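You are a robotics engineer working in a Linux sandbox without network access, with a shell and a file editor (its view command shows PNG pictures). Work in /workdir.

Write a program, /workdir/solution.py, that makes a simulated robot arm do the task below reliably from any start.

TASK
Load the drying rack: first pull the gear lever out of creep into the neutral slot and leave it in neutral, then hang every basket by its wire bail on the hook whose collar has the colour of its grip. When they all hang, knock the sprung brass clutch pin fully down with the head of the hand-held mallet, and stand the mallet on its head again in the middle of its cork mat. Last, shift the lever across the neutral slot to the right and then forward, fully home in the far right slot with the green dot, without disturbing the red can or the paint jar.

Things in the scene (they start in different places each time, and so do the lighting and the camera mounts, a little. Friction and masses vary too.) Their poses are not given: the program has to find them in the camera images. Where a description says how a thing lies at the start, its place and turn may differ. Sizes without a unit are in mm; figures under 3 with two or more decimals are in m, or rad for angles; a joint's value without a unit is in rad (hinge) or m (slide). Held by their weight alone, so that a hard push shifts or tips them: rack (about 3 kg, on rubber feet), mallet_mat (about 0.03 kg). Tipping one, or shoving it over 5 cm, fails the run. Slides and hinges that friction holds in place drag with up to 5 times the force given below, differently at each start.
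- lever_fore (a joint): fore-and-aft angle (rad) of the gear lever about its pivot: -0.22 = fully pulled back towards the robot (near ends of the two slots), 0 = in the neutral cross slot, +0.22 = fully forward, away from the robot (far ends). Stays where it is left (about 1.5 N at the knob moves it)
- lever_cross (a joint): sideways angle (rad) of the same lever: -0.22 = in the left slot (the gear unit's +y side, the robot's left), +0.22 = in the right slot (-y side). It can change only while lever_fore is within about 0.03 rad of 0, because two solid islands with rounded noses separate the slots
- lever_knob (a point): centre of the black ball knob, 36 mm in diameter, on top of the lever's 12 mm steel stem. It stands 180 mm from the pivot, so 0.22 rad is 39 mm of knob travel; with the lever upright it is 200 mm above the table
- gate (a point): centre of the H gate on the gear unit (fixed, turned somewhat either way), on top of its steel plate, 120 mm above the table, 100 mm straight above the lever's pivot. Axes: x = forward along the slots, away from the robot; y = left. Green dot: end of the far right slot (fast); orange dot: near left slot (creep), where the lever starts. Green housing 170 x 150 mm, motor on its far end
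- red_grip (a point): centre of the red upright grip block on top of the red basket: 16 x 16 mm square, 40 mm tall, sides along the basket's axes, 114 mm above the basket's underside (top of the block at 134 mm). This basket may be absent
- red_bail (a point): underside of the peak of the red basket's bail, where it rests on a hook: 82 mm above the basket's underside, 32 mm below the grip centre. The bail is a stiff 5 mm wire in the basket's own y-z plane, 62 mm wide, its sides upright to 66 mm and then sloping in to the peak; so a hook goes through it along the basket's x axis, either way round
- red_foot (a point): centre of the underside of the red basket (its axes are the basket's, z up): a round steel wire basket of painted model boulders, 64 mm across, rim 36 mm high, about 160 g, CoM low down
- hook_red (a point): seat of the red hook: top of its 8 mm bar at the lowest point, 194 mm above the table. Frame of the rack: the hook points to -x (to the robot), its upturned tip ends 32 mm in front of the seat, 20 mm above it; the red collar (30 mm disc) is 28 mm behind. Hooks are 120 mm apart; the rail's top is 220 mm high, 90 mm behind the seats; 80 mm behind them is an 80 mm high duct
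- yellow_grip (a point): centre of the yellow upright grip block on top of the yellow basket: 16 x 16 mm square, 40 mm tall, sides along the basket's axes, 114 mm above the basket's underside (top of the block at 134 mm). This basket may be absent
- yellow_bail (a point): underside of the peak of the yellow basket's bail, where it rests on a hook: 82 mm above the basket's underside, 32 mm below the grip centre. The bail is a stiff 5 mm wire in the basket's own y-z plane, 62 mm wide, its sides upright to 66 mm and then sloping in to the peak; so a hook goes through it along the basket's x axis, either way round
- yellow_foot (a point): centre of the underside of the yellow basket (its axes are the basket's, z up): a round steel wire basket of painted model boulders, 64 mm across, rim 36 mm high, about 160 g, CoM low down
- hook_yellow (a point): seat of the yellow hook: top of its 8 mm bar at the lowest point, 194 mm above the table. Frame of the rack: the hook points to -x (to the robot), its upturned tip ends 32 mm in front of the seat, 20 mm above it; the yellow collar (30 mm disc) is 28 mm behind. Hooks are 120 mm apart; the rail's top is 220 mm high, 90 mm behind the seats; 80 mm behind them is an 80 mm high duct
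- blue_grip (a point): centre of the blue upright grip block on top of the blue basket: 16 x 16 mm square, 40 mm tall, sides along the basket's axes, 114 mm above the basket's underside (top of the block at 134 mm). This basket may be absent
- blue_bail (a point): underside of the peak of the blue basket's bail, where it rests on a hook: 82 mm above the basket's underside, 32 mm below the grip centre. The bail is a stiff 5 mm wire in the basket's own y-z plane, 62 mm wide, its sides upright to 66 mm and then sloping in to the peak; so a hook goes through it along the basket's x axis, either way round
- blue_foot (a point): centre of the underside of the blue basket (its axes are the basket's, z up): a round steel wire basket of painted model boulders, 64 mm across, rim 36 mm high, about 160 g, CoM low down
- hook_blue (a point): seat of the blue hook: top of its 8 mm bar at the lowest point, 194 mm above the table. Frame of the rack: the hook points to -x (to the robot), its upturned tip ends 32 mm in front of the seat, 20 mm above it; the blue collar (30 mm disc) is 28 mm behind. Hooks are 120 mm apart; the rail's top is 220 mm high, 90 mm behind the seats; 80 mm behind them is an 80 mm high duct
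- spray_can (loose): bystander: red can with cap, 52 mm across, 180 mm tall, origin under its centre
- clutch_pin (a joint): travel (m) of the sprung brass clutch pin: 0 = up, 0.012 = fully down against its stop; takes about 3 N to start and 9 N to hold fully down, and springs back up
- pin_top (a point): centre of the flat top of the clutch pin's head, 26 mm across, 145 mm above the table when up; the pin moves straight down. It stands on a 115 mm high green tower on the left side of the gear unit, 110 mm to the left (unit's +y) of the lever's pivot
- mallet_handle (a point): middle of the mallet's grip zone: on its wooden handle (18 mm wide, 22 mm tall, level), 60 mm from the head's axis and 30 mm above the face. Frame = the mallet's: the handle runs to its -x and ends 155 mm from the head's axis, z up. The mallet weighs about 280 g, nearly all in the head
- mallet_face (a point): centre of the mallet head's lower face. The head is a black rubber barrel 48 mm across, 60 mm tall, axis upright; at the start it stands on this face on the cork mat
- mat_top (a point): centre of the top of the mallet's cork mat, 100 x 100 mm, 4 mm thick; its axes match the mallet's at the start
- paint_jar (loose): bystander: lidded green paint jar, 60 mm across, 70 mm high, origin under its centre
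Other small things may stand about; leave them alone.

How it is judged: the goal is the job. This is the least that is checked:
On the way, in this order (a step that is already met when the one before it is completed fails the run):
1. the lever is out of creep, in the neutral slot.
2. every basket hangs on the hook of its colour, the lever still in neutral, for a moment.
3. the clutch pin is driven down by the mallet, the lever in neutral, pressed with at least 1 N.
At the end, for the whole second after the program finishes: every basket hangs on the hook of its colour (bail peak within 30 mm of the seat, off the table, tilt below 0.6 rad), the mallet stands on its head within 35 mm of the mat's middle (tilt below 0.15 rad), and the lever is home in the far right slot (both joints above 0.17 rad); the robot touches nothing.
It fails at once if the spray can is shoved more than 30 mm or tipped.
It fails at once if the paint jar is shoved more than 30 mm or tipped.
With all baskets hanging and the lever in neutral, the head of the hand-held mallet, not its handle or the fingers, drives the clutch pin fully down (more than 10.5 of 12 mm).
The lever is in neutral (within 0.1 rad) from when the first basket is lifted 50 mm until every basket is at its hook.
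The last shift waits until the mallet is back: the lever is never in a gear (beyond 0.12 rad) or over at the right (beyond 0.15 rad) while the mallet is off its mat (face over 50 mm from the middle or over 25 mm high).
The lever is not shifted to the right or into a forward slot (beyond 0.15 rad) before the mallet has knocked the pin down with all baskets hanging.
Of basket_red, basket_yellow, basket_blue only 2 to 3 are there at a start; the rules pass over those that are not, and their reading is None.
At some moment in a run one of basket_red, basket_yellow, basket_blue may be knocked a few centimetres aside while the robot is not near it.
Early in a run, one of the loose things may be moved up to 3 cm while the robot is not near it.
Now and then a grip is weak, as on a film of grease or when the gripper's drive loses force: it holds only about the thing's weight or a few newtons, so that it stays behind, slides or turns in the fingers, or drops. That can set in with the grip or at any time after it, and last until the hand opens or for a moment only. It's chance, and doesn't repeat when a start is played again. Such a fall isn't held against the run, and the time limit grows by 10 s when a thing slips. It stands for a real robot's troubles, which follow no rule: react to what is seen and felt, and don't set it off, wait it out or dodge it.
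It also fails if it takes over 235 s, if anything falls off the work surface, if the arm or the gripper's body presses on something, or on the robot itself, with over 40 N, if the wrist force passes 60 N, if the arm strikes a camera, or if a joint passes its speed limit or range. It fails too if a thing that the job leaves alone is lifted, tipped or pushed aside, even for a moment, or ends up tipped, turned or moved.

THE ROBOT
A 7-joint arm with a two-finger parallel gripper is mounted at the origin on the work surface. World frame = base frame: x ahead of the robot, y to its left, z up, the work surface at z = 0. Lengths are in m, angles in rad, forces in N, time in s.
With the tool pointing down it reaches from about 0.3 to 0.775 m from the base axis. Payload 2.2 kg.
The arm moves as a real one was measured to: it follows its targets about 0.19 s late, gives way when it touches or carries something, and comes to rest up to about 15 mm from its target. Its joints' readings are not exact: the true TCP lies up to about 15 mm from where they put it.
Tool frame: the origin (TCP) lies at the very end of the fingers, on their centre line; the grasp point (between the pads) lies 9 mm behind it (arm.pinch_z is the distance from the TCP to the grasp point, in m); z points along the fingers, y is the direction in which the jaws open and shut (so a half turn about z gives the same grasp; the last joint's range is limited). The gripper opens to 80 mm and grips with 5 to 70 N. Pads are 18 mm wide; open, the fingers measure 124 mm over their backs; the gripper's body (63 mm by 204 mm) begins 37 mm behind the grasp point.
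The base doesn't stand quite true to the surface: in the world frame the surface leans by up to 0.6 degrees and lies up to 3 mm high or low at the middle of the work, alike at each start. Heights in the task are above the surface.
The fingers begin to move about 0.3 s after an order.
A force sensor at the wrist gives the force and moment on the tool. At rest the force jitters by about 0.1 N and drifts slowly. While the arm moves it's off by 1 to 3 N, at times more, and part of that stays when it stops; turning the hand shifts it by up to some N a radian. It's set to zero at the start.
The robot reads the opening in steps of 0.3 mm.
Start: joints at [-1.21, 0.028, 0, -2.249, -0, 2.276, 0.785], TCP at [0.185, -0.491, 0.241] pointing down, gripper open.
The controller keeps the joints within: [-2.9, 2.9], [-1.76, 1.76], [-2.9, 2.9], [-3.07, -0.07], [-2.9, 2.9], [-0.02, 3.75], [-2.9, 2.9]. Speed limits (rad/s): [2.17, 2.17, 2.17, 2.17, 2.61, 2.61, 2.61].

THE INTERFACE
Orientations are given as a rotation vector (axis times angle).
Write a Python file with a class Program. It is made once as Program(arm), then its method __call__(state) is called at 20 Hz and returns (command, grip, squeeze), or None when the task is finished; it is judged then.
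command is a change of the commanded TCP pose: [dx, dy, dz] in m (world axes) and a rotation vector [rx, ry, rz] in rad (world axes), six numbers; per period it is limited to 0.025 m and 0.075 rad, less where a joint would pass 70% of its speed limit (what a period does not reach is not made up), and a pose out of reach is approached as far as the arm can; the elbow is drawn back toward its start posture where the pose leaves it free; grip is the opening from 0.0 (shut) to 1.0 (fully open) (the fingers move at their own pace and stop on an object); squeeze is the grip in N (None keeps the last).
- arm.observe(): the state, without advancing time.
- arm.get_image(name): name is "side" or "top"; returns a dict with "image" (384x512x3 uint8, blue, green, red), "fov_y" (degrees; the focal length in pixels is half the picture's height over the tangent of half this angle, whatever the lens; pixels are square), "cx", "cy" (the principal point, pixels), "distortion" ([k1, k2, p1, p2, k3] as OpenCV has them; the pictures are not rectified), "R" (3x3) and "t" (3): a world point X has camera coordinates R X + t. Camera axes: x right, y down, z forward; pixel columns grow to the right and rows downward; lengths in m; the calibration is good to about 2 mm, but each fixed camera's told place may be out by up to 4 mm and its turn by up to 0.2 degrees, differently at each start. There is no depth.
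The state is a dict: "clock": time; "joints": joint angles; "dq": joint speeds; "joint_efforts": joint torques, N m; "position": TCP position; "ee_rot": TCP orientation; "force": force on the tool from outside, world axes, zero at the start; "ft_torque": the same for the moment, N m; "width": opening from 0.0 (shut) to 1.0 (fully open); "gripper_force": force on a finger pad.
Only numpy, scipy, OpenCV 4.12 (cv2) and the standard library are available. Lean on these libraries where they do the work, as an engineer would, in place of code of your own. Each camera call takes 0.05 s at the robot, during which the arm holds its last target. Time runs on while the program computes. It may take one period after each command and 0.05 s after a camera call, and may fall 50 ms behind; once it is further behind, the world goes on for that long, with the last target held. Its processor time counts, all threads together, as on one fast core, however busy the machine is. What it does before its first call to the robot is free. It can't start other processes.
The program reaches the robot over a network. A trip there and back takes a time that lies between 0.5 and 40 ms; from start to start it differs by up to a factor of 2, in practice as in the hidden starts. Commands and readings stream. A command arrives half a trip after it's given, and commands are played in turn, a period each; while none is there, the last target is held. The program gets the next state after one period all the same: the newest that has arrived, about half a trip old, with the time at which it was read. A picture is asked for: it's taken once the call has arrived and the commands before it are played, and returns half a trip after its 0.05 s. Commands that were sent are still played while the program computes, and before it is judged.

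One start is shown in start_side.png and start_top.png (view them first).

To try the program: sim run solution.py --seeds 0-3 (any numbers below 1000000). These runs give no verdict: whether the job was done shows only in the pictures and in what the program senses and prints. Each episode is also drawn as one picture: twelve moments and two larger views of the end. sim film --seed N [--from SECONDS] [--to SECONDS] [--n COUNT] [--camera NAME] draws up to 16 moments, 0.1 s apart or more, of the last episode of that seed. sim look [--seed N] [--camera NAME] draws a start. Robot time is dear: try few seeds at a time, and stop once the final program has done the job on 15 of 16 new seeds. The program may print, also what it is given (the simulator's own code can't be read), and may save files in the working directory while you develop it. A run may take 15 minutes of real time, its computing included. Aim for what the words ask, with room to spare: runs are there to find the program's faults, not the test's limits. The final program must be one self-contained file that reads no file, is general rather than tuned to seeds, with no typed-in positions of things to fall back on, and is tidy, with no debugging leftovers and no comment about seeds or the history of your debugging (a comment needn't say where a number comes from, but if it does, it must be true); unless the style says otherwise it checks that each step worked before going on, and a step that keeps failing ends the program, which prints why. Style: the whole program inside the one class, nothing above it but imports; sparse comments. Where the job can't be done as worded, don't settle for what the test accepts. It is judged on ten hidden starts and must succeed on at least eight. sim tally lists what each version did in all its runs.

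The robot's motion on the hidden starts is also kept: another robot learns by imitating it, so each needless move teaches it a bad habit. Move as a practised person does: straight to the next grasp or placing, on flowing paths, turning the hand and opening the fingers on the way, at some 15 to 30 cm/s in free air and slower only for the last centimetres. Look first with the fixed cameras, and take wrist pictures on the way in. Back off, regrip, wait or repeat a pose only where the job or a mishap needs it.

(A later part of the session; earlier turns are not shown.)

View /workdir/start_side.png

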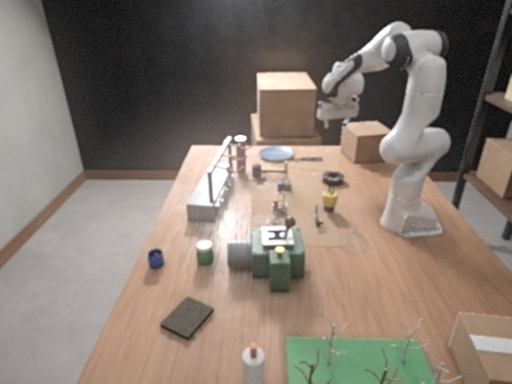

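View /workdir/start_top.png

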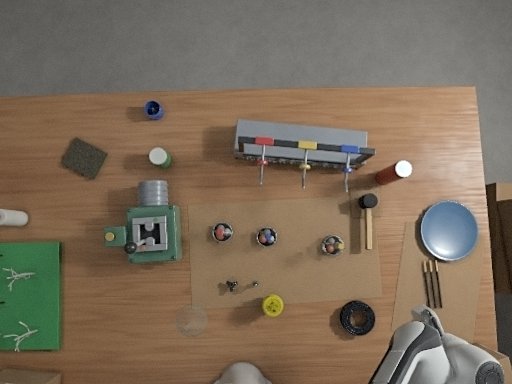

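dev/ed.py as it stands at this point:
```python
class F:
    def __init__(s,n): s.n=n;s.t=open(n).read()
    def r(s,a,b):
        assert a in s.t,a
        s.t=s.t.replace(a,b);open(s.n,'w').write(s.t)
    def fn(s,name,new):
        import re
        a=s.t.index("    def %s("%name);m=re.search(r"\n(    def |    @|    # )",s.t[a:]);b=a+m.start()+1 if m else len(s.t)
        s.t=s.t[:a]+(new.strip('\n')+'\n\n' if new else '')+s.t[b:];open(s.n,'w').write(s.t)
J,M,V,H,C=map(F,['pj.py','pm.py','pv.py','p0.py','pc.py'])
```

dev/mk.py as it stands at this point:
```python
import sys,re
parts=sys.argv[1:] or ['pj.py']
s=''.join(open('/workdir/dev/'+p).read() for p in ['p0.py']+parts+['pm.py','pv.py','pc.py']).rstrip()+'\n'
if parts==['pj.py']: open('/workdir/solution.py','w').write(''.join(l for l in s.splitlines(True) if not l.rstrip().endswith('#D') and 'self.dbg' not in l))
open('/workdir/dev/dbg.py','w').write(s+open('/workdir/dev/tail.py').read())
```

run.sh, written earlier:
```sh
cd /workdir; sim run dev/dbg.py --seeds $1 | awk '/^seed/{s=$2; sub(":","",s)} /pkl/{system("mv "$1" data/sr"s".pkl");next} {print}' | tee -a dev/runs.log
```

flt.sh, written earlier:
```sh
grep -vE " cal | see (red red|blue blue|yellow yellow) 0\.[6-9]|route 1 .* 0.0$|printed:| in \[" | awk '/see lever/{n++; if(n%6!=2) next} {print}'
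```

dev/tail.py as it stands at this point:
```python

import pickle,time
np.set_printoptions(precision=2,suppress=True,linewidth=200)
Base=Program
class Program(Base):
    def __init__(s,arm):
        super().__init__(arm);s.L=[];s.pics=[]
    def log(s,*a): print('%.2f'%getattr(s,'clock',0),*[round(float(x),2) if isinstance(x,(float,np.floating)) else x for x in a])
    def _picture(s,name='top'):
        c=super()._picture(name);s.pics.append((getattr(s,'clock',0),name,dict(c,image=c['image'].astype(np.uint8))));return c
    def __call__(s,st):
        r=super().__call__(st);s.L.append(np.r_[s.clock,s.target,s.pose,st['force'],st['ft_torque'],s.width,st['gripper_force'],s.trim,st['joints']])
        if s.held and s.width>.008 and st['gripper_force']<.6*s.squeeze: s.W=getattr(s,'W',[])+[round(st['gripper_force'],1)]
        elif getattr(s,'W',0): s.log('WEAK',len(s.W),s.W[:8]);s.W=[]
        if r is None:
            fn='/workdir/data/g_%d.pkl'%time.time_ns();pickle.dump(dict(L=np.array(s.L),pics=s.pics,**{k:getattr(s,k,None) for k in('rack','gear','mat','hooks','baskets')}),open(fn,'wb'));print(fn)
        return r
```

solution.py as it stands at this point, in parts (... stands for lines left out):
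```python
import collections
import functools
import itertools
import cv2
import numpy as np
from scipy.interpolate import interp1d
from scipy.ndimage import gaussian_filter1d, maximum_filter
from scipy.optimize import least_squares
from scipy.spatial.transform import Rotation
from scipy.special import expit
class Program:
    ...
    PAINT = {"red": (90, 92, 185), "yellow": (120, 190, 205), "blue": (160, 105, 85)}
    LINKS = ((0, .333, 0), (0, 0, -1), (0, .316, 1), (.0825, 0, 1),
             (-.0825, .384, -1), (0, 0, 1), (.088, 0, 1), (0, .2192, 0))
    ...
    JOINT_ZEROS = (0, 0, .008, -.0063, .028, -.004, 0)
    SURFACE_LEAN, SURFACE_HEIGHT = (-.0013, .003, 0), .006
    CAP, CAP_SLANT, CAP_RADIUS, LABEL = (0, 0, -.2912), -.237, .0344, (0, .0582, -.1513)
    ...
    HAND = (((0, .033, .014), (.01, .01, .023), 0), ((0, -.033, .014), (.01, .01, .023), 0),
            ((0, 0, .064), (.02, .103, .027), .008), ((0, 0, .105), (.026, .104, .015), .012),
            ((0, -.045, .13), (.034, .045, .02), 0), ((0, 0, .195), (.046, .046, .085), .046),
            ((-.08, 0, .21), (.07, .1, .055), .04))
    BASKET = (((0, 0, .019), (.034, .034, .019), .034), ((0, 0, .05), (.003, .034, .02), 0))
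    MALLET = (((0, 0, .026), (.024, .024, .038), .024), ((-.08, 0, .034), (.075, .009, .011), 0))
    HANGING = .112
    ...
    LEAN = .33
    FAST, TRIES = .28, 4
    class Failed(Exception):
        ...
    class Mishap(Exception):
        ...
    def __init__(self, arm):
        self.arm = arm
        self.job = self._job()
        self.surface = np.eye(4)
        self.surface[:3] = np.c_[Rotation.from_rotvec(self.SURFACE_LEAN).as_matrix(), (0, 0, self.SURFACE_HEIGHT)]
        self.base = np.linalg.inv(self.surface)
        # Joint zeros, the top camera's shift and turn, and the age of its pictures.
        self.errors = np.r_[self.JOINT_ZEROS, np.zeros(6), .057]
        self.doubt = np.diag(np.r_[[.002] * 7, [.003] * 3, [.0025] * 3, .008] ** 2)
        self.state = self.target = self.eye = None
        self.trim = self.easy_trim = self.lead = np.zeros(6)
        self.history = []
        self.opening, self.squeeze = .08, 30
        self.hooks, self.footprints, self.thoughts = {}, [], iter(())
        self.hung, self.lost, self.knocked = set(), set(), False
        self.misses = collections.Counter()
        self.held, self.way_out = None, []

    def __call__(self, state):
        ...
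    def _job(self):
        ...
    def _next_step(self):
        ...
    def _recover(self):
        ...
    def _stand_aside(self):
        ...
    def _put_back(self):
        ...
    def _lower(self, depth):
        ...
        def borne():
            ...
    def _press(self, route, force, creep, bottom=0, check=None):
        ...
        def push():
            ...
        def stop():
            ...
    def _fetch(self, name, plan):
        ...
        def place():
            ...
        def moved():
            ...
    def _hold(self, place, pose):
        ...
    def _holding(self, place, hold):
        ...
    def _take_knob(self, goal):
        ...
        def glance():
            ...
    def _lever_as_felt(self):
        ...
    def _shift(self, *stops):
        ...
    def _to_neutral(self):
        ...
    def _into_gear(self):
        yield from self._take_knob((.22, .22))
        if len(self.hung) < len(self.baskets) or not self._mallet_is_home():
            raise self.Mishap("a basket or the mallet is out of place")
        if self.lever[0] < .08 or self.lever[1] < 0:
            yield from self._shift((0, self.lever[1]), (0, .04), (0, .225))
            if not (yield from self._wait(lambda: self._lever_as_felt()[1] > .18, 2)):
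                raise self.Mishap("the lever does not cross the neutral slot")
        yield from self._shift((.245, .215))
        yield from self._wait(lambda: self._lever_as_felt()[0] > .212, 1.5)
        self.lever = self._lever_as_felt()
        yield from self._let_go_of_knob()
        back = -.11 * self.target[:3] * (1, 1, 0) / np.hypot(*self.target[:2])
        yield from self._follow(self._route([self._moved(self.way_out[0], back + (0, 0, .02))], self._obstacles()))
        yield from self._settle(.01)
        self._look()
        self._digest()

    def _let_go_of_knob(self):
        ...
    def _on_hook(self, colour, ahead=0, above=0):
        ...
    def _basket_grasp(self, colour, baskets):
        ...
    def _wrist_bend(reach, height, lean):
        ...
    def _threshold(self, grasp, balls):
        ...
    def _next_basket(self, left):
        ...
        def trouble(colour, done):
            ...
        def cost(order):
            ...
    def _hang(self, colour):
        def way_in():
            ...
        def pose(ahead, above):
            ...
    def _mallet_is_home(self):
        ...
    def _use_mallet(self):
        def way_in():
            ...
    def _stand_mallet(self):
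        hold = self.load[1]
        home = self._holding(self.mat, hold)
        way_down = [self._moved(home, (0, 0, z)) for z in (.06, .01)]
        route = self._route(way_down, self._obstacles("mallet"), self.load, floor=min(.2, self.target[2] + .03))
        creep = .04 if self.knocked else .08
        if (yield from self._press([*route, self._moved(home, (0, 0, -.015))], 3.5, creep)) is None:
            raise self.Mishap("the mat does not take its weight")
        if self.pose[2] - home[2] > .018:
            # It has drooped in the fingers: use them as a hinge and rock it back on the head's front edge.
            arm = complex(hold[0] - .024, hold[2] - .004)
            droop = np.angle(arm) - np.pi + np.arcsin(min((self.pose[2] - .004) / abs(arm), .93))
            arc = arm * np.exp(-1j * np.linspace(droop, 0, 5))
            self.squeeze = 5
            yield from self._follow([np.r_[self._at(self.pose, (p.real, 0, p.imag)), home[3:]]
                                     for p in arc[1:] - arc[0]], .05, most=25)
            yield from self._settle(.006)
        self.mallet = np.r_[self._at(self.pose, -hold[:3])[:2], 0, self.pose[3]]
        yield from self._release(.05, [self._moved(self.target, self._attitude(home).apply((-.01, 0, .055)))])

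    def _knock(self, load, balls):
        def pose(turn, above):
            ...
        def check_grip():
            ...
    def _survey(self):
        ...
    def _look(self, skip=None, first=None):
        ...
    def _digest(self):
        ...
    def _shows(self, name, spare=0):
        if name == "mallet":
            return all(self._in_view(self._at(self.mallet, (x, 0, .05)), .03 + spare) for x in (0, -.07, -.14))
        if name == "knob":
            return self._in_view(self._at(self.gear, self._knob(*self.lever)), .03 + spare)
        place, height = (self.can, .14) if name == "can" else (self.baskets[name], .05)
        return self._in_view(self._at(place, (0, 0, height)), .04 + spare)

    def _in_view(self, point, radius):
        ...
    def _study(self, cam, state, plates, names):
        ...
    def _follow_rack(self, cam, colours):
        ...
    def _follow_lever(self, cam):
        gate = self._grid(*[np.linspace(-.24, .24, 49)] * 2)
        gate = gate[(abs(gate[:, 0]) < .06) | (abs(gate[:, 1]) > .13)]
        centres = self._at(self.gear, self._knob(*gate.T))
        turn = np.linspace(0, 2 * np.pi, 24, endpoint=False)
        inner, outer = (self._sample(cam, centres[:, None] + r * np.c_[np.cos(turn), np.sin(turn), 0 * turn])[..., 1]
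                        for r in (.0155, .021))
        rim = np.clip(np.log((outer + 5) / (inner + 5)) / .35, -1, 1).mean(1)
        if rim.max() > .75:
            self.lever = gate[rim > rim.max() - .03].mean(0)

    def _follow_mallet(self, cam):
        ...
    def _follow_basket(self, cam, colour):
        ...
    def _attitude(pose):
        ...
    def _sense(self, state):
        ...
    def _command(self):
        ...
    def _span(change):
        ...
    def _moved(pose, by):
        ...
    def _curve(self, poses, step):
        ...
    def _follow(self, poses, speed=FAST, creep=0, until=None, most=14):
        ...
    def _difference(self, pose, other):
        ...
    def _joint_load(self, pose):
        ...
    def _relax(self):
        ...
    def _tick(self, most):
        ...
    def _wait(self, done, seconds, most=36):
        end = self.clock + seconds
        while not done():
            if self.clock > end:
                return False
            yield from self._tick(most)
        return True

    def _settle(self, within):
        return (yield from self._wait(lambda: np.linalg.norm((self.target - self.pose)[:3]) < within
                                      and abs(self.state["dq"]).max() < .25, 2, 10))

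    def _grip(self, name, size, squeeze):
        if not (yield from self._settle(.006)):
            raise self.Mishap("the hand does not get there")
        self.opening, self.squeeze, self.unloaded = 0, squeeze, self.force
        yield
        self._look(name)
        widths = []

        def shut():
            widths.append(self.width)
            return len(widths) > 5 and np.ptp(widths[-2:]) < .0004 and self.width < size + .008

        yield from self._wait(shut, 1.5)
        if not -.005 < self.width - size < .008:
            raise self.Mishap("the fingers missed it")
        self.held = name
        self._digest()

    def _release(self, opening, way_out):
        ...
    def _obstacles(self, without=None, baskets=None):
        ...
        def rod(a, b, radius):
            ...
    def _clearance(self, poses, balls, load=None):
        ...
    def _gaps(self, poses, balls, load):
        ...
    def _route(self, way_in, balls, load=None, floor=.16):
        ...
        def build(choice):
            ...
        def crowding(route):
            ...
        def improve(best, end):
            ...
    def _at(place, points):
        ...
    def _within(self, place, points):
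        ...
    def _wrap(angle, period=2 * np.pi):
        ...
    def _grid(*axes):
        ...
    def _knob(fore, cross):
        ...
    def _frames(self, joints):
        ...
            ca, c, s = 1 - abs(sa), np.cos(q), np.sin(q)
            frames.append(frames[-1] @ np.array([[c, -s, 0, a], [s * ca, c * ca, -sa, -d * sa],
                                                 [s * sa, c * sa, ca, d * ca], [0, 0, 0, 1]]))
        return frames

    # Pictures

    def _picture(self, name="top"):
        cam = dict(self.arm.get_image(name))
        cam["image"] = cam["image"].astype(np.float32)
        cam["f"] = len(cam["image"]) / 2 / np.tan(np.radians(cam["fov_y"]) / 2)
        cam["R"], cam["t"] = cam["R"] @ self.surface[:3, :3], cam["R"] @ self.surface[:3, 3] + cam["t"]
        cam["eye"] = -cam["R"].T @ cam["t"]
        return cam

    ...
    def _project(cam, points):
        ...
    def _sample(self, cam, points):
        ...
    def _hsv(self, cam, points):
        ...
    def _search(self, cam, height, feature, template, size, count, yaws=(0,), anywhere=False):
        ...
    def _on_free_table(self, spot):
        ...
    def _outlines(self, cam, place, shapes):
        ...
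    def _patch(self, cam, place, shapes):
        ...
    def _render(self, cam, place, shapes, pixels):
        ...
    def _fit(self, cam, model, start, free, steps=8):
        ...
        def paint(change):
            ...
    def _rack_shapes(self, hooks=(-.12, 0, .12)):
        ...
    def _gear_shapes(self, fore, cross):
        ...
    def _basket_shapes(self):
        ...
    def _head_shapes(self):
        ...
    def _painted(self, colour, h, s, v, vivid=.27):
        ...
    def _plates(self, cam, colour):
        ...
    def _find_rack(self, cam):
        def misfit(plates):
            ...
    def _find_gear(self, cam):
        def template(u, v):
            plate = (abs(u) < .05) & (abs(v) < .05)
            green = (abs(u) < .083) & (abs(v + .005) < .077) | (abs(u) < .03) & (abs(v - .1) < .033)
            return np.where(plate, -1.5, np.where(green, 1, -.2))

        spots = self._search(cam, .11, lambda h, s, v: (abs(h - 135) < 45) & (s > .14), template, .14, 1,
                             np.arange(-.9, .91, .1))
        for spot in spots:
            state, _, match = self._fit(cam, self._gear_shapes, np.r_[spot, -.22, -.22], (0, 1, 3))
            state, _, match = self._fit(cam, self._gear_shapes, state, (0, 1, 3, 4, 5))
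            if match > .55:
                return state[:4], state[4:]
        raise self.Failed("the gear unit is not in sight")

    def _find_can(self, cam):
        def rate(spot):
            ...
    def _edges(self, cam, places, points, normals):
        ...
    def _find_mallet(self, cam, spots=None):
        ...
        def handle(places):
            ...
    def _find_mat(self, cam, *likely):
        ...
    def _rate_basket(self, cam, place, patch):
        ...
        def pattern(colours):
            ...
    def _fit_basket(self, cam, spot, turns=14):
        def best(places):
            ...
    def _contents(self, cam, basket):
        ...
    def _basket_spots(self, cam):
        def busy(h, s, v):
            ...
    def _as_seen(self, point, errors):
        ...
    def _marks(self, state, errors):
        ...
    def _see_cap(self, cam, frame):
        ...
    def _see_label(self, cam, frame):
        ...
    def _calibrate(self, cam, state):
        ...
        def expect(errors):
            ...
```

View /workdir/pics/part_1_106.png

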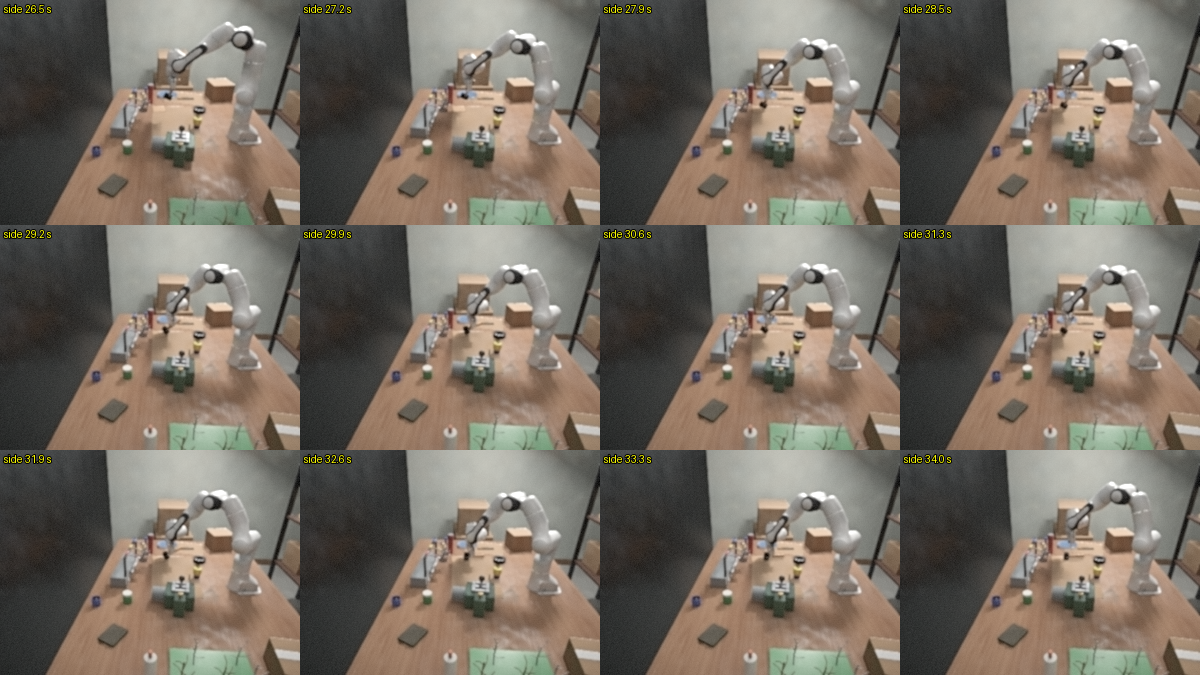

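```bash
cd /workdir/dev && export OMP_NUM_THREADS=1 && cat > e.py <<'E'
from ed import *
M.r("def _settle(self, within):","def _settle(self, within, most=10):")
M.r("< .25, 2, 10))","< .25, 2, most))")
J.r("""            yield from self._settle(.006)
        self.mallet""","""            yield from self._settle(.006, 25)
        self.mallet""")
J.r("if rim.max() > .75:","if rim.max() > .65:")
J.r("back = -.11 *","back = -.14 *")
J.r("self._knob(*self.lever)), .03 + spare)","self._knob(*self.lever)), .024 + spare)")
V.r('''def _picture(self, name="top"):
        cam = dict(self.arm.get_image(name))''','''def _picture(self):
        cam = dict(self.arm.get_image("top"))''')
V.r("state, _, match = self._fit(cam, self._gear_shapes, np.r_[spot, -.22, -.22], (0, 1, 3))","state = self._fit(cam, self._gear_shapes, np.r_[spot, -.22, -.22], (0, 1, 3))[0]")
H.r("self.held, self.way_out = None, []","self.held, self.wanted, self.way_out = None, None, []")
E
python3 e.py; sed -i "s/def _picture(s,name='top'):/def _picture(s,name='top'):/; s/super()._picture(name)/super()._picture()/" tail.py; python3 mk.py; bash run.sh 108-115 > o.txt; grep "see lever" o.txt; cat o.txt | bash flt.sh
```

```text
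    3.16 see lever [-0.2  -0.21] [-0.2  -0.21] 1.0
    9.42 see lever [ 0.01 -0.21] [-0.   -0.21] 1.0
    13.74 see lever [-0.   -0.21] [ 0.   -0.22] 1.0
    16.27 see lever [ 0.   -0.22] [-0.   -0.21] 1.0
    20.05 see lever [-0.   -0.21] [ 0.   -0.22] 1.0
    21.32 see lever [ 0.   -0.22] [ 0.   -0.21] 1.0
    23.25 see lever [ 0.   -0.21] [-0.   -0.21] 1.0
    34.48 see lever [-0.   -0.21] [-0.   -0.21] 1.0
    37.85 see lever [-0.   -0.21] [ 0.   -0.21] 1.0
    44.01 see lever [0.22 0.21] [0.22 0.21] 0.98
    3.82 see lever [-0.2  -0.21] [-0.2 -0.2] 0.93
    8.97 see lever [ 0.01 -0.21] [-0.   -0.21] 0.97
    10.39 see lever [-0.   -0.21] [-0.   -0.22] 0.88
    14.67 see lever [-0.   -0.22] [-0.   -0.21] 0.96
    17.23 see lever [-0.   -0.21] [-0.01 -0.22] 0.9
    21.60 see lever [-0.01 -0.22] [ 0.   -0.21] 0.95
    23.02 see lever [ 0.   -0.21] [ 0.   -0.21] 0.94
    24.64 see lever [ 0.   -0.21] [-0.01 -0.22] 0.89
    28.81 see lever [-0.01 -0.22] [-0.   -0.22] 0.97
    30.23 see lever [-0.   -0.22] [-0.   -0.21] 0.99
    32.60 see lever [-0.   -0.21] [-0.   -0.21] 0.92
    45.07 see lever [-0.   -0.21] [-0.01 -0.21] 0.9
    48.88 see lever [-0.01 -0.21] [-0.   -0.21] 0.99
    55.08 see lever [0.22 0.21] [0.21 0.21] 0.97
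    4.03 see lever [-0.22 -0.22] [-0.22 -0.22] 0.83
    9.67 see lever [ 0.01 -0.22] [ 0.02 -0.23] 0.85
    11.05 see lever [ 0.02 -0.23] [ 0.01 -0.23] 0.74
    15.18 see lever [ 0.01 -0.23] [ 0.02 -0.23] 0.87
    16.86 see lever [ 0.02 -0.23] [ 0.02 -0.24] 0.68
    18.44 see lever [ 0.02 -0.24] [ 0.01 -0.23] 0.7
    23.12 see lever [ 0.01 -0.23] [ 0.01 -0.22] 0.66
    24.85 see lever [ 0.01 -0.22] [ 0.01 -0.24] 0.76
    26.78 see lever [ 0.01 -0.24] [ 0.01 -0.23] 0.75
    39.52 see lever [ 0.01 -0.23] [ 0.01 -0.23] 0.71
    43.84 see lever [ 0.01 -0.23] [ 0.01 -0.23] 0.76
    50.01 see lever [0.21 0.22] [0.22 0.22] 0.96
    3.81 see lever [-0.21 -0.22] [-0.21 -0.22] 0.86
    9.05 see lever [ 0.01 -0.22] [ 0.   -0.23] 0.9
    10.43 see lever [ 0.   -0.23] [ 0.   -0.22] 0.96
    14.66 see lever [ 0.   -0.22] [ 0.   -0.23] 0.98
    16.18 see lever [ 0.   -0.23] [ 0.   -0.23] 0.93
    17.77 see lever [ 0.   -0.23] [ 0.   -0.23] 0.93
    23.00 see lever [ 0.   -0.23] [ 0.   -0.22] 0.96
    25.43 see lever [ 0.   -0.22] [ 0.   -0.23] 0.97
    29.91 see lever [ 0.   -0.23] [ 0.   -0.22] 0.95
    31.03 see lever [ 0.   -0.22] [ 0.   -0.22] 0.95
    33.12 see lever [ 0.   -0.22] [ 0.   -0.22] 0.93
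    44.35 see lever [ 0.   -0.22] [ 0.   -0.23] 0.94
    47.77 see lever [ 0.   -0.23] [ 0.   -0.23] 0.94
    53.93 see lever [0.22 0.21] [0.21 0.21] 0.98
    3.71 see lever [-0.2 -0.2] [-0.21 -0.21] 0.84
    9.22 see lever [ 0.01 -0.2 ] [-0.01 -0.22] 0.86
    10.55 see lever [-0.01 -0.22] [-0.01 -0.21] 0.79
    14.83 see lever [-0.01 -0.21] [-0.01 -0.21] 0.83
    16.32 see lever [-0.01 -0.21] [-0.02 -0.2 ] 0.84
    17.91 see lever [-0.02 -0.2 ] [-0.01 -0.2 ] 0.77
    22.24 see lever [-0.01 -0.2 ] [-0.01 -0.22] 0.88
    23.68 see lever [-0.01 -0.22] [-0.02 -0.2 ] 0.84
    25.57 see lever [-0.02 -0.2 ] [ 0.  -0.2] 0.73
    37.60 see lever [ 0.  -0.2] [-0.01 -0.21] 0.74
    41.48 see lever [-0.01 -0.21] [-0.   -0.21] 0.77
    47.61 see lever [0.21 0.22] [0.22 0.21] 0.99
    3.38 see lever [-0.2  -0.21] [-0.2  -0.21] 0.89
    9.56 see lever [ 0.01 -0.21] [-0.01 -0.21] 0.97
    13.38 see lever [-0.01 -0.21] [-0.01 -0.21] 0.84
    14.65 see lever [-0.01 -0.21] [-0.01 -0.21] 0.86
    16.37 see lever [-0.01 -0.21] [-0.02 -0.21] 0.88
    20.04 see lever [-0.02 -0.21] [-0.01 -0.22] 0.97
    20.76 see lever [-0.01 -0.22] [-0.01 -0.22] 0.94
    22.93 see lever [-0.01 -0.22] [-0.01 -0.22] 0.89
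    33.95 see lever [-0.01 -0.22] [-0.01 -0.22] 0.87
    37.23 see lever [-0.01 -0.22] [-0.01 -0.21] 0.9
    43.32 see lever [0.22 0.21] [0.21 0.21] 0.96
    3.59 see lever [-0.17 -0.21] [-0.18 -0.22] 1.0
    8.88 see lever [ 0.01 -0.22] [ 0.01 -0.22] 0.81
    10.20 see lever [ 0.01 -0.22] [ 0.02 -0.22] 0.91
    14.68 see lever [ 0.02 -0.22] [ 0.01 -0.22] 0.81
    15.70 see lever [ 0.01 -0.22] [ 0.01 -0.22] 0.81
    17.43 see lever [ 0.01 -0.22] [ 0.02 -0.22] 0.84
    22.11 see lever [ 0.02 -0.22] [ 0.01 -0.22] 0.8
    23.83 see lever [ 0.01 -0.22] [ 0.02 -0.22] 0.82
    25.77 see lever [ 0.02 -0.22] [ 0.02 -0.22] 0.9
    37.24 see lever [ 0.02 -0.22] [ 0.02 -0.22] 0.88
    40.82 see lever [ 0.02 -0.22] [ 0.02 -0.22] 0.84
    46.92 see lever [0.21 0.21] [0.21 0.22] 0.94
    3.57 see lever [-0.21 -0.21] [-0.22 -0.22] 0.94
    16.53 see lever [ 0.01 -0.22] [ 0.02 -0.22] 0.95
    20.92 see lever [ 0.02 -0.22] [ 0.01 -0.23] 0.88
    23.04 see lever [ 0.01 -0.23] [ 0.01 -0.22] 0.89
    24.62 see lever [ 0.01 -0.22] [ 0.02 -0.23] 0.9
    29.66 see lever [ 0.02 -0.23] [ 0.02 -0.23] 0.95
    31.38 see lever [ 0.02 -0.23] [ 0.02 -0.22] 0.97
    33.27 see lever [ 0.02 -0.22] [ 0.01 -0.22] 0.89
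    44.85 see lever [ 0.01 -0.22] [ 0.01 -0.22] 0.91
    48.62 see lever [ 0.01 -0.22] [ 0.02 -0.22] 0.94
    54.59 see lever [0.21 0.21] [0.23 0.22] 0.96
seed 108: ran (45.48 s, 0.61 s of it while the program computed)
  peaks (forces smoothed over 0.04 s; joint_speed as a share of its limit): {'wrist_N': 19.74, 'joint_speed': 0.37}
    0.00 scene [-0.2  -0.21] {'blue': array([-0.15, -0.11]), 'yellow': array([-0.23,  0.03])}
    5.18 grip knob 34.95 [ 1.93  0.29  0.19 -1.19  3.13  1.86] [-0.69 -0.81  1.68] 20.0
    6.13 lever [ 0.01 -0.21] [-4.57  0.32  0.65]
    6.66 STEP hanging the yellow basket
    6.66 grasp 39.18 0.0 0.0 0.0 118.0
    9.87 grip yellow 15.59 [-1.64  0.62  0.26  3.18  0.63 -2.32] [-0.42  0.15 -0.1 ] 44.99
    13.47 seat [ 1.57 -0.17  1.37 -1.3   4.7  -0.79] [-0.89  0.19  4.54] 15.59
    14.04 STEP hanging the blue basket
    14.04 grasp 39.18 0.0 0.0 0.0 118.0
    16.72 grip blue 15.59 [-0.58  1.37  1.23  0.39 -1.83  4.27] [-0.11 -0.06  0.34] 44.9
    19.77 seat [1.03 0.1  1.48 1.37 7.28 3.54] [-1.01  0.79  3.16] 15.59
    20.35 STEP using the mallet
    23.70 grip mallet 17.6 [ 0.94  1.29  0.62 -1.11 -1.08  2.06] [-0.79  0.41  1.51] 68.8
    29.10 pin 11.56 13.91 [-0.43 -0.08] [-8.17 -1.28 11.78]
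    34.15 mat [ 0.17  1.72 -1.12 -4.79 -3.88  8.  ] [-3.05  2.1   7.11]
    34.73 STEP shifting into gear
    39.83 grip knob 34.95 [ 1.07 -0.59  1.63 -2.91 -0.57  0.84] [-0.25 -0.91  0.52] 20.0
    41.03 lever [0.02 0.19] [-1.5   6.56  2.35]
    42.08 lever [0.22 0.21] [-4.19  4.63  0.46]
    Done.
seed 109: ran (56.56 s, 0.83 s of it while the program computed)
  peaks (forces smoothed over 0.04 s; joint_speed as a share of its limit): {'wrist_N': 19.01, 'joint_speed': 0.43}
    0.00 scene [-0.2  -0.21] {'red': array([-0.05, -0.05]), 'yellow': array([-0.24, -0.14]), 'blue': array([-0.19,  0.08])}
    3.62 see yellow yellow -0.26 [0. 0. 0. 0.]
    3.72 found yellow 0.85 [27.81  6.92  0.   37.29]
    5.73 grip knob 34.95 [ 1.03 -0.05  0.35 -9.37 -3.67 -9.02] [-0.63 -0.9   1.64] 20.0
    6.68 lever [ 0.01 -0.21] [-6.26 -0.15  0.56]
    7.20 STEP hanging the blue basket
    7.20 grasp 39.18 0.0 0.0 0.0 118.0
    10.79 grip blue 15.59 [-1.26  1.08  0.95  1.28  2.52  2.28] [-0.21 -0.16  0.43] 44.95
    14.44 seat [ 0.48 -0.06  1.96  5.73  6.86  3.93] [ 0.03 -0.95  1.6 ] 15.59
    15.02 STEP hanging the red basket
    15.02 grasp 13.37 0.0 0.33 0.3 118.0
    17.73 grip red 17.85 [-0.04  0.23  0.49  0.49  2.37  0.86] [-0.14 -0.42 -0.15] 44.99
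    21.23 seat [ 1.54 -0.59  1.32 -2.12  3.09 -0.02] [-0.81 -0.48  2.97] 17.85
    21.75 STEP hanging the yellow basket
    21.75 grasp 39.18 0.0 0.0 0.0 118.0
    25.04 grip yellow 15.59 [-1.05  1.39  0.9   2.61  1.73  1.33] [ 0.43 -0.1   0.27] 44.92
    28.54 seat [ 1.13 -0.47  1.3  -0.81  4.8  -1.07] [-0.73  0.15  4.47] 15.59
    29.11 STEP using the mallet
    33.00 grip mallet 17.6 [ 0.75  1.15  0.27 -0.36 -0.68  1.9 ] [ 0.19 -0.04  0.23] 68.94
    39.00 pin 13.5 14.28 [ 0.5 -0. ] [-5.75 -2.81 10.91]
    44.69 mat [ 0.66  2.07 -1.22 -0.07 -8.19  6.34] [-2.04  1.89  6.1 ]
    45.27 STEP shifting into gear
    50.85 grip knob 34.95 [ 1.19 -1.31  1.06 -4.92 -6.91 -6.72] [ 0.84 -0.64  1.26] 20.0
    52.10 lever [0.01 0.19] [-1.55  4.92  2.41]
    53.15 lever [0.22 0.21] [-4.96  4.17  1.32]
    Done.
seed 110: ran (51.5 s, 0.63 s of it while the program computed)
  peaks (forces smoothed over 0.04 s; joint_speed as a share of its limit): {'wrist_N': 18.42, 'joint_speed': 0.39}
    0.00 scene [-0.22 -0.22] {'blue': array([-0.35, -0.18]), 'yellow': array([-0.14,  0.06])}
    6.06 grip knob 34.95 [ 3.25  0.91 -1.21 -3.72 -6.08 -9.6 ] [-1.03 -0.1   1.04] 20.0
    7.06 lever [ 0.01 -0.22] [-4.87  0.55 -0.18]
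    7.59 STEP hanging the yellow basket
    7.59 grasp 39.18 0.0 0.0 0.0 118.0
    11.50 grip yellow 15.59 [-1.84  1.19  0.27  1.5   0.31  4.43] [-0.46  1.54 -0.06] 44.97
    14.85 seat [ 1.37  0.18  1.6  -1.42  5.02  3.19] [-0.65  1.59  3.04] 15.59
    15.43 STEP hanging the blue basket
    15.43 grasp 39.18 0.0 0.0 0.0 118.0
    18.94 grip blue 15.59 [-0.3   1.2   0.27  2.17 -1.18  0.25] [0.06 1.66 0.08] 44.99
    22.84 seat [ 0.56  0.27  1.4   0.54 10.29  0.3 ] [0.12 1.87 0.94] 15.84
    23.43 STEP using the mallet
    27.23 grip mallet 17.6 [ 0.57  1.76 -0.3  -1.75 -3.37  7.7 ] [ 0.01  1.44 -0.01] 69.49
    27.63 WEAK 3 [33.4, 22.8, 21.8]
    33.38 pin 15.4 10.76 [ 0.49 -0.48] [-3.2  -2.17 11.33]
    39.18 mat [ 0.56  1.43  2.44 -4.85 -4.38  9.65] [-2.79  2.95  5.31]
    39.82 STEP shifting into gear
    43.59 see blue blue 0.5 [ -0.05   0.96   0.   102.4 ]
    45.73 grip knob 34.95 [  3.55  -1.25  -1.42 -12.71  -2.78 -10.7 ] [-0.24 -0.42  1.16] 20.0
    47.02 lever [0.01 0.19] [-0.45  8.09  0.91]
    48.08 lever [0.21 0.22] [-5.76  5.72  1.05]
    Done.
seed 111: ran (55.43 s, 0.62 s of it while the program computed)
  peaks (forces smoothed over 0.04 s; joint_speed as a share of its limit): {'wrist_N': 19.56, 'joint_speed': 0.4}
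    0.00 scene [-0.21 -0.22] {'red': array([-0.3 , -0.13]), 'blue': array([-0.12,  0.13]), 'yellow': array([-0.2 ,  0.04])}
    5.73 grip knob 34.95 [  2.04   0.33  -2.51   0.82  -0.96 -10.06] [-0.44  0.07  0.27] 20.0
    6.73 lever [ 0.01 -0.22] [-5.61 -0.06  0.4 ]
    7.27 STEP hanging the yellow basket
    7.27 grasp 39.18 0.0 0.0 0.0 118.0
    10.82 grip yellow 15.59 [-1.45  1.16  0.55  1.    0.62  2.9 ] [-0.42  0.57 -0.27] 44.98
    14.22 seat [1.34 0.72 1.39 0.04 4.87 0.06] [-0.44  1.14  4.21] 15.59
    14.46 see red blue -0.34 [   0.      0.      0.   3141.59]
    14.56 found red 0.82 [-18.97 -65.55   0.     4.62]
    14.81 STEP hanging the red basket
    14.81 grasp 39.18 0.0 0.0 0.0 118.0
    18.22 grip red 15.59 [-0.53  1.14  0.69  1.72 -0.19  0.92] [-0.37  0.62 -0.09] 44.99
    22.72 seat [ 1.82  0.1   1.35 -0.2   3.01 -7.95] [-0.39  2.18  2.65] 15.59
    23.30 STEP hanging the blue basket
    23.30 grasp 39.18 0.0 0.0 0.0 118.0
    25.82 grip blue 15.59 [-0.86 -0.05  1.68  0.77 -2.    0.78] [-0.24 -0.01  0.35] 45.0
    29.57 seat [1.19 0.26 1.5  5.81 4.48 4.62] [-0.19  0.53  3.68] 15.59
    30.16 STEP using the mallet
    33.52 grip mallet 17.6 [-0.14  1.68  0.52 -0.85 -0.23  4.75] [-0.32  0.5   0.5 ] 69.19
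    38.92 pin 14.33 13.81 [-0.76 -0.75] [-5.65 -3.4  11.78]
    43.97 mat [ 0.    1.   -1.13 -1.1  -3.9   0.36] [-3.21  2.08  8.1 ]
    44.55 STEP shifting into gear
    49.76 grip knob 34.95 [  2.14  -1.65   0.57  -2.46  -3.53 -12.04] [-0.36 -0.37  0.92] 20.0
    50.96 lever [0.01 0.19] [-2.99  5.14  2.8 ]
    52.01 lever [0.22 0.21] [-5.99  3.61  0.98]
    Done.
seed 112: ran (49.12 s, 0.71 s of it while the program computed)
  peaks (forces smoothed over 0.04 s; joint_speed as a share of its limit): {'wrist_N': 19.84, 'joint_speed': 0.36}
    0.00 scene [-0.2 -0.2] {'blue': array([-0.24, -0.22]), 'yellow': array([-0.2 , -0.04])}
    5.64 grip knob 34.95 [ 4.2   1.6  -1.89 -7.68  6.2   1.21] [ 0.27  0.36 -0.15] 20.0
    6.64 lever [ 0.01 -0.2 ] [-4.54  1.05  0.49]
    7.17 STEP hanging the yellow basket
    7.17 grasp 39.18 0.0 0.0 0.0 118.0
    11.00 grip yellow 15.59 [ 0.6   1.68  0.97  6.82 -0.68  2.5 ] [-0.17  0.25  0.47] 44.9
    14.50 seat [ 1.42  0.29  1.74  0.9   6.1  -3.75] [0.15 0.59 2.96] 15.59
    15.08 STEP hanging the blue basket
    15.08 grasp 39.18 0.0 0.0 0.0 118.0
    18.41 grip blue 15.59 [-0.76  1.41  0.24 -0.67 -1.19  6.23] [0.28 0.18 0.22] 44.76
    21.96 seat [ 1.41  0.21  1.53 -0.18  6.55 -0.11] [-0.37  1.32  3.06] 15.59
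    22.54 STEP using the mallet
    26.02 grip mallet 17.6 [ 0.25  1.36  0.05 -1.   -2.77  1.44] [-0.33  0.44 -0.17] 69.4
    31.82 pin 12.7 13.65 [-0.5   0.41] [-5.68 -3.41 12.42]
    37.27 mat [ 0.07  1.68 -0.59 -4.46 -4.04  8.68] [-4.88  2.38  7.83]
    37.90 STEP shifting into gear
    43.38 grip knob 34.95 [ 2.47 -0.02 -0.61 -5.11  1.4  -1.6 ] [-0.08 -0.46  0.27] 20.0
    44.58 lever [0.01 0.18] [-2.2   6.28  2.04]
    45.52 lever [0.21 0.22] [-4.45  3.73  0.92]
    45.81 see yellow yellow 0.13 [0. 0. 0. 0.]
    47.61 see yellow yellow 0.19 [   0.      0.      0.   3141.59]
    Done.
seed 113: ran (44.78 s, 0.53 s of it while the program computed)
  peaks (forces smoothed over 0.04 s; joint_speed as a share of its limit): {'wrist_N': 19.07, 'joint_speed': 0.35}
    0.00 scene [-0.2  -0.21] {'red': array([-0.11,  0.07]), 'blue': array([-0.09, -0.12])}
    4.84 see blue blue -0.09 [0. 0. 0. 0.]
    4.94 found blue 0.87 [15.95 18.12  0.   -3.34]
    5.34 grip knob 34.95 [ 2.25  0.45 -1.35 -2.55  5.04 -0.77] [-0.88 -0.08  0.22] 20.0
    6.39 lever [ 0.01 -0.21] [-6.77  1.46  0.54]
    6.92 STEP hanging the red basket
    6.92 grasp 39.18 0.0 0.0 0.0 118.0
    10.01 grip red 15.59 [-1.21  1.31  0.58  1.06  1.9  -0.16] [-0.76  0.36 -0.12] 44.95
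    13.06 seat [ 2.    0.32  1.34 -1.7   2.52  0.78] [-0.89  1.19  4.37] 15.59
    13.62 STEP hanging the blue basket
    13.62 grasp 21.83 0.0 0.11 0.0 118.0
    16.82 grip blue 15.59 [-1.5   1.    0.09  1.09  3.49  2.34] [-0.7   0.11 -1.18] 44.81
    19.72 seat [1.33 0.4  0.18 0.92 5.97 1.86] [-0.84  0.85  0.99] 15.84
    19.72 WEAK 3 [13.1, 11.7, 11.5]
    20.29 STEP using the mallet
    23.38 grip mallet 17.6 [-0.66  1.16  0.76 -0.16  2.75  0.24] [-1.32  0.33  0.47] 68.6
    28.68 pin 12.29 14.16 [-0.95 -0.55] [-6.02 -2.77 11.74]
    33.63 mat [-0.5   2.18 -0.81 -2.56 -1.55  4.46] [-4.58  1.46  7.11]
    34.20 STEP shifting into gear
    39.19 grip knob 34.95 [ 1.36 -1.02  1.52 -3.27 -2.86 -1.52] [-0.8  -1.    1.24] 20.0
    40.39 lever [0.   0.18] [-2.69  4.87  2.33]
    41.39 lever [0.22 0.21] [-6.1   2.97  1.5 ]
    Done.
seed 114: ran (48.38 s, 0.63 s of it while the program computed)
  peaks (forces smoothed over 0.04 s; joint_speed as a share of its limit): {'wrist_N': 19.94, 'joint_speed': 0.41}
    0.00 scene [-0.17 -0.21] {'red': array([-0.16, -0.12]), 'yellow': array([-0.17,  0.11])}
    5.53 grip knob 34.95 [ 0.28  1.44  1.93 -2.44 -1.12  1.69] [-0.66  0.78 -0.1 ] 20.0
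    6.33 lever [ 0.01 -0.22] [-3.39  0.88  1.03]
    6.85 STEP hanging the yellow basket
    6.85 grasp 39.18 0.0 0.0 0.0 118.0
    8.68 see red blue -0.16 [0. 0. 0. 0.]
    8.78 found red 0.73 [-13.34 -60.12   0.     3.04]
    10.65 grip yellow 15.59 [-1.58  0.87  0.24  2.18  0.95 -1.07] [-0.72  0.04 -0.27] 44.98
    14.35 seat [ 2.   -0.18  1.48 -1.02  5.96 -0.25] [-1.59  1.01  4.08] 15.59
    14.93 STEP hanging the red basket
    14.93 grasp 39.18 0.0 0.0 0.0 118.0
    17.93 grip red 15.59 [-0.41  2.04  0.68  1.86 -0.42  6.06] [-0.28  1.07  0.13] 44.89
    21.82 seat [ 1.14 -0.48  1.71 -1.81  8.76 -1.08] [-1.23  1.66  0.44] 15.59
    22.41 STEP using the mallet
    26.22 grip mallet 17.6 [ 1.47  1.63  0.71 -1.3  -1.68  6.6 ] [-0.77  1.54  1.48] 69.94
    31.77 pin 13.53 13.38 [-0.22  0.32] [-7.96 -2.33 13.42]
    36.92 mat [-0.41  1.28 -0.7  -0.75 -0.97  2.68] [-5.09  3.34 11.25]
    37.54 STEP shifting into gear
    42.74 grip knob 34.95 [ 1.53 -0.26  1.2  -3.72  2.32  1.23] [-0.    0.89  0.92] 20.0
    43.99 lever [0.02 0.19] [-1.55  7.91  1.83]
    44.99 lever [0.21 0.21] [-3.98  4.64  1.5 ]
    Done.
seed 115: ran (56.09 s, 0.63 s of it while the program computed)
  peaks (forces smoothed over 0.04 s; joint_speed as a share of its limit): {'wrist_N': 17.89, 'joint_speed': 0.41}
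    0.00 scene [-0.21 -0.21] {'blue': array([-0.38, -0.31]), 'red': array([-0.1 ,  0.14]), 'yellow': array([-0.13,  0.02])}
    5.55 grip knob 34.95 [ 1.45  1.42 -1.8  -1.24  3.97  1.23] [ 0.14 -0.53  0.2 ] 20.0
    6.40 lever [ 0.01 -0.22] [-1.71  1.03  0.54]
    6.93 STEP hanging the red basket
    6.93 grasp 25.6 0.0 0.0 0.0 118.0
    9.84 grip red 15.59 [-0.23  0.61  1.09 -0.26  1.04 -2.82] [-0.17 -0.31  0.96] 44.98
    13.09 seat [ 1.98  0.01  1.44 -2.17  4.83  3.61] [-0.21 -0.38  4.18] 15.59
    13.68 STEP hanging the yellow basket
    13.68 grasp 21.53 0.0 0.0 0.0 118.0
    16.93 grip yellow 15.59 [-1.62  0.39 -0.19  1.09  1.89 -0.18] [ 0.5  -0.19 -0.14] 44.96
    20.58 seat [ 0.83  0.37  1.53  0.69  8.52 -0.68] [-0.8  -0.1   2.96] 15.59
    21.17 STEP hanging the blue basket
    21.17 grasp 39.18 0.0 0.0 0.0 118.0
    25.07 grip blue 15.59 [ 0.61  2.28  0.71  0.35 -4.42 10.86] [0.33 0.02 0.34] 44.82
    29.23 seat [ 0.45 -0.19  2.59  1.44 11.92 -4.67] [1.1  0.94 0.98] 15.59
    29.46 see red blue -0.13 [   0.      0.      0.   3141.59]
    29.81 STEP using the mallet
    31.18 see red red 0.27 [  -2.81    0.15    0.   3115.64]
    33.07 see red red 0.52 [ 2.14  0.56  0.   53.64]
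    33.57 grip mallet 17.6 [ 0.94  1.2   0.08  1.24 -1.47  7.19] [0.   0.32 1.6 ] 68.95
    39.12 pin 14.08 2.26 [ 0.53 -0.91] [-6.49 -3.88 13.61]
    44.47 mat [ 1.03  1.42 12.83 -3.   -3.26  8.36] [-1.45  1.09  3.16]
    45.10 STEP shifting into gear
    50.51 grip knob 34.95 [ 2.04 -0.48  0.2  -5.16  0.68 -1.35] [ 0.12 -1.21  0.63] 20.0
    51.71 lever [0.02 0.19] [0.78 5.17 1.34]
    52.66 lever [0.21 0.21] [-2.    3.56  0.76]
    Done.
8 run
```

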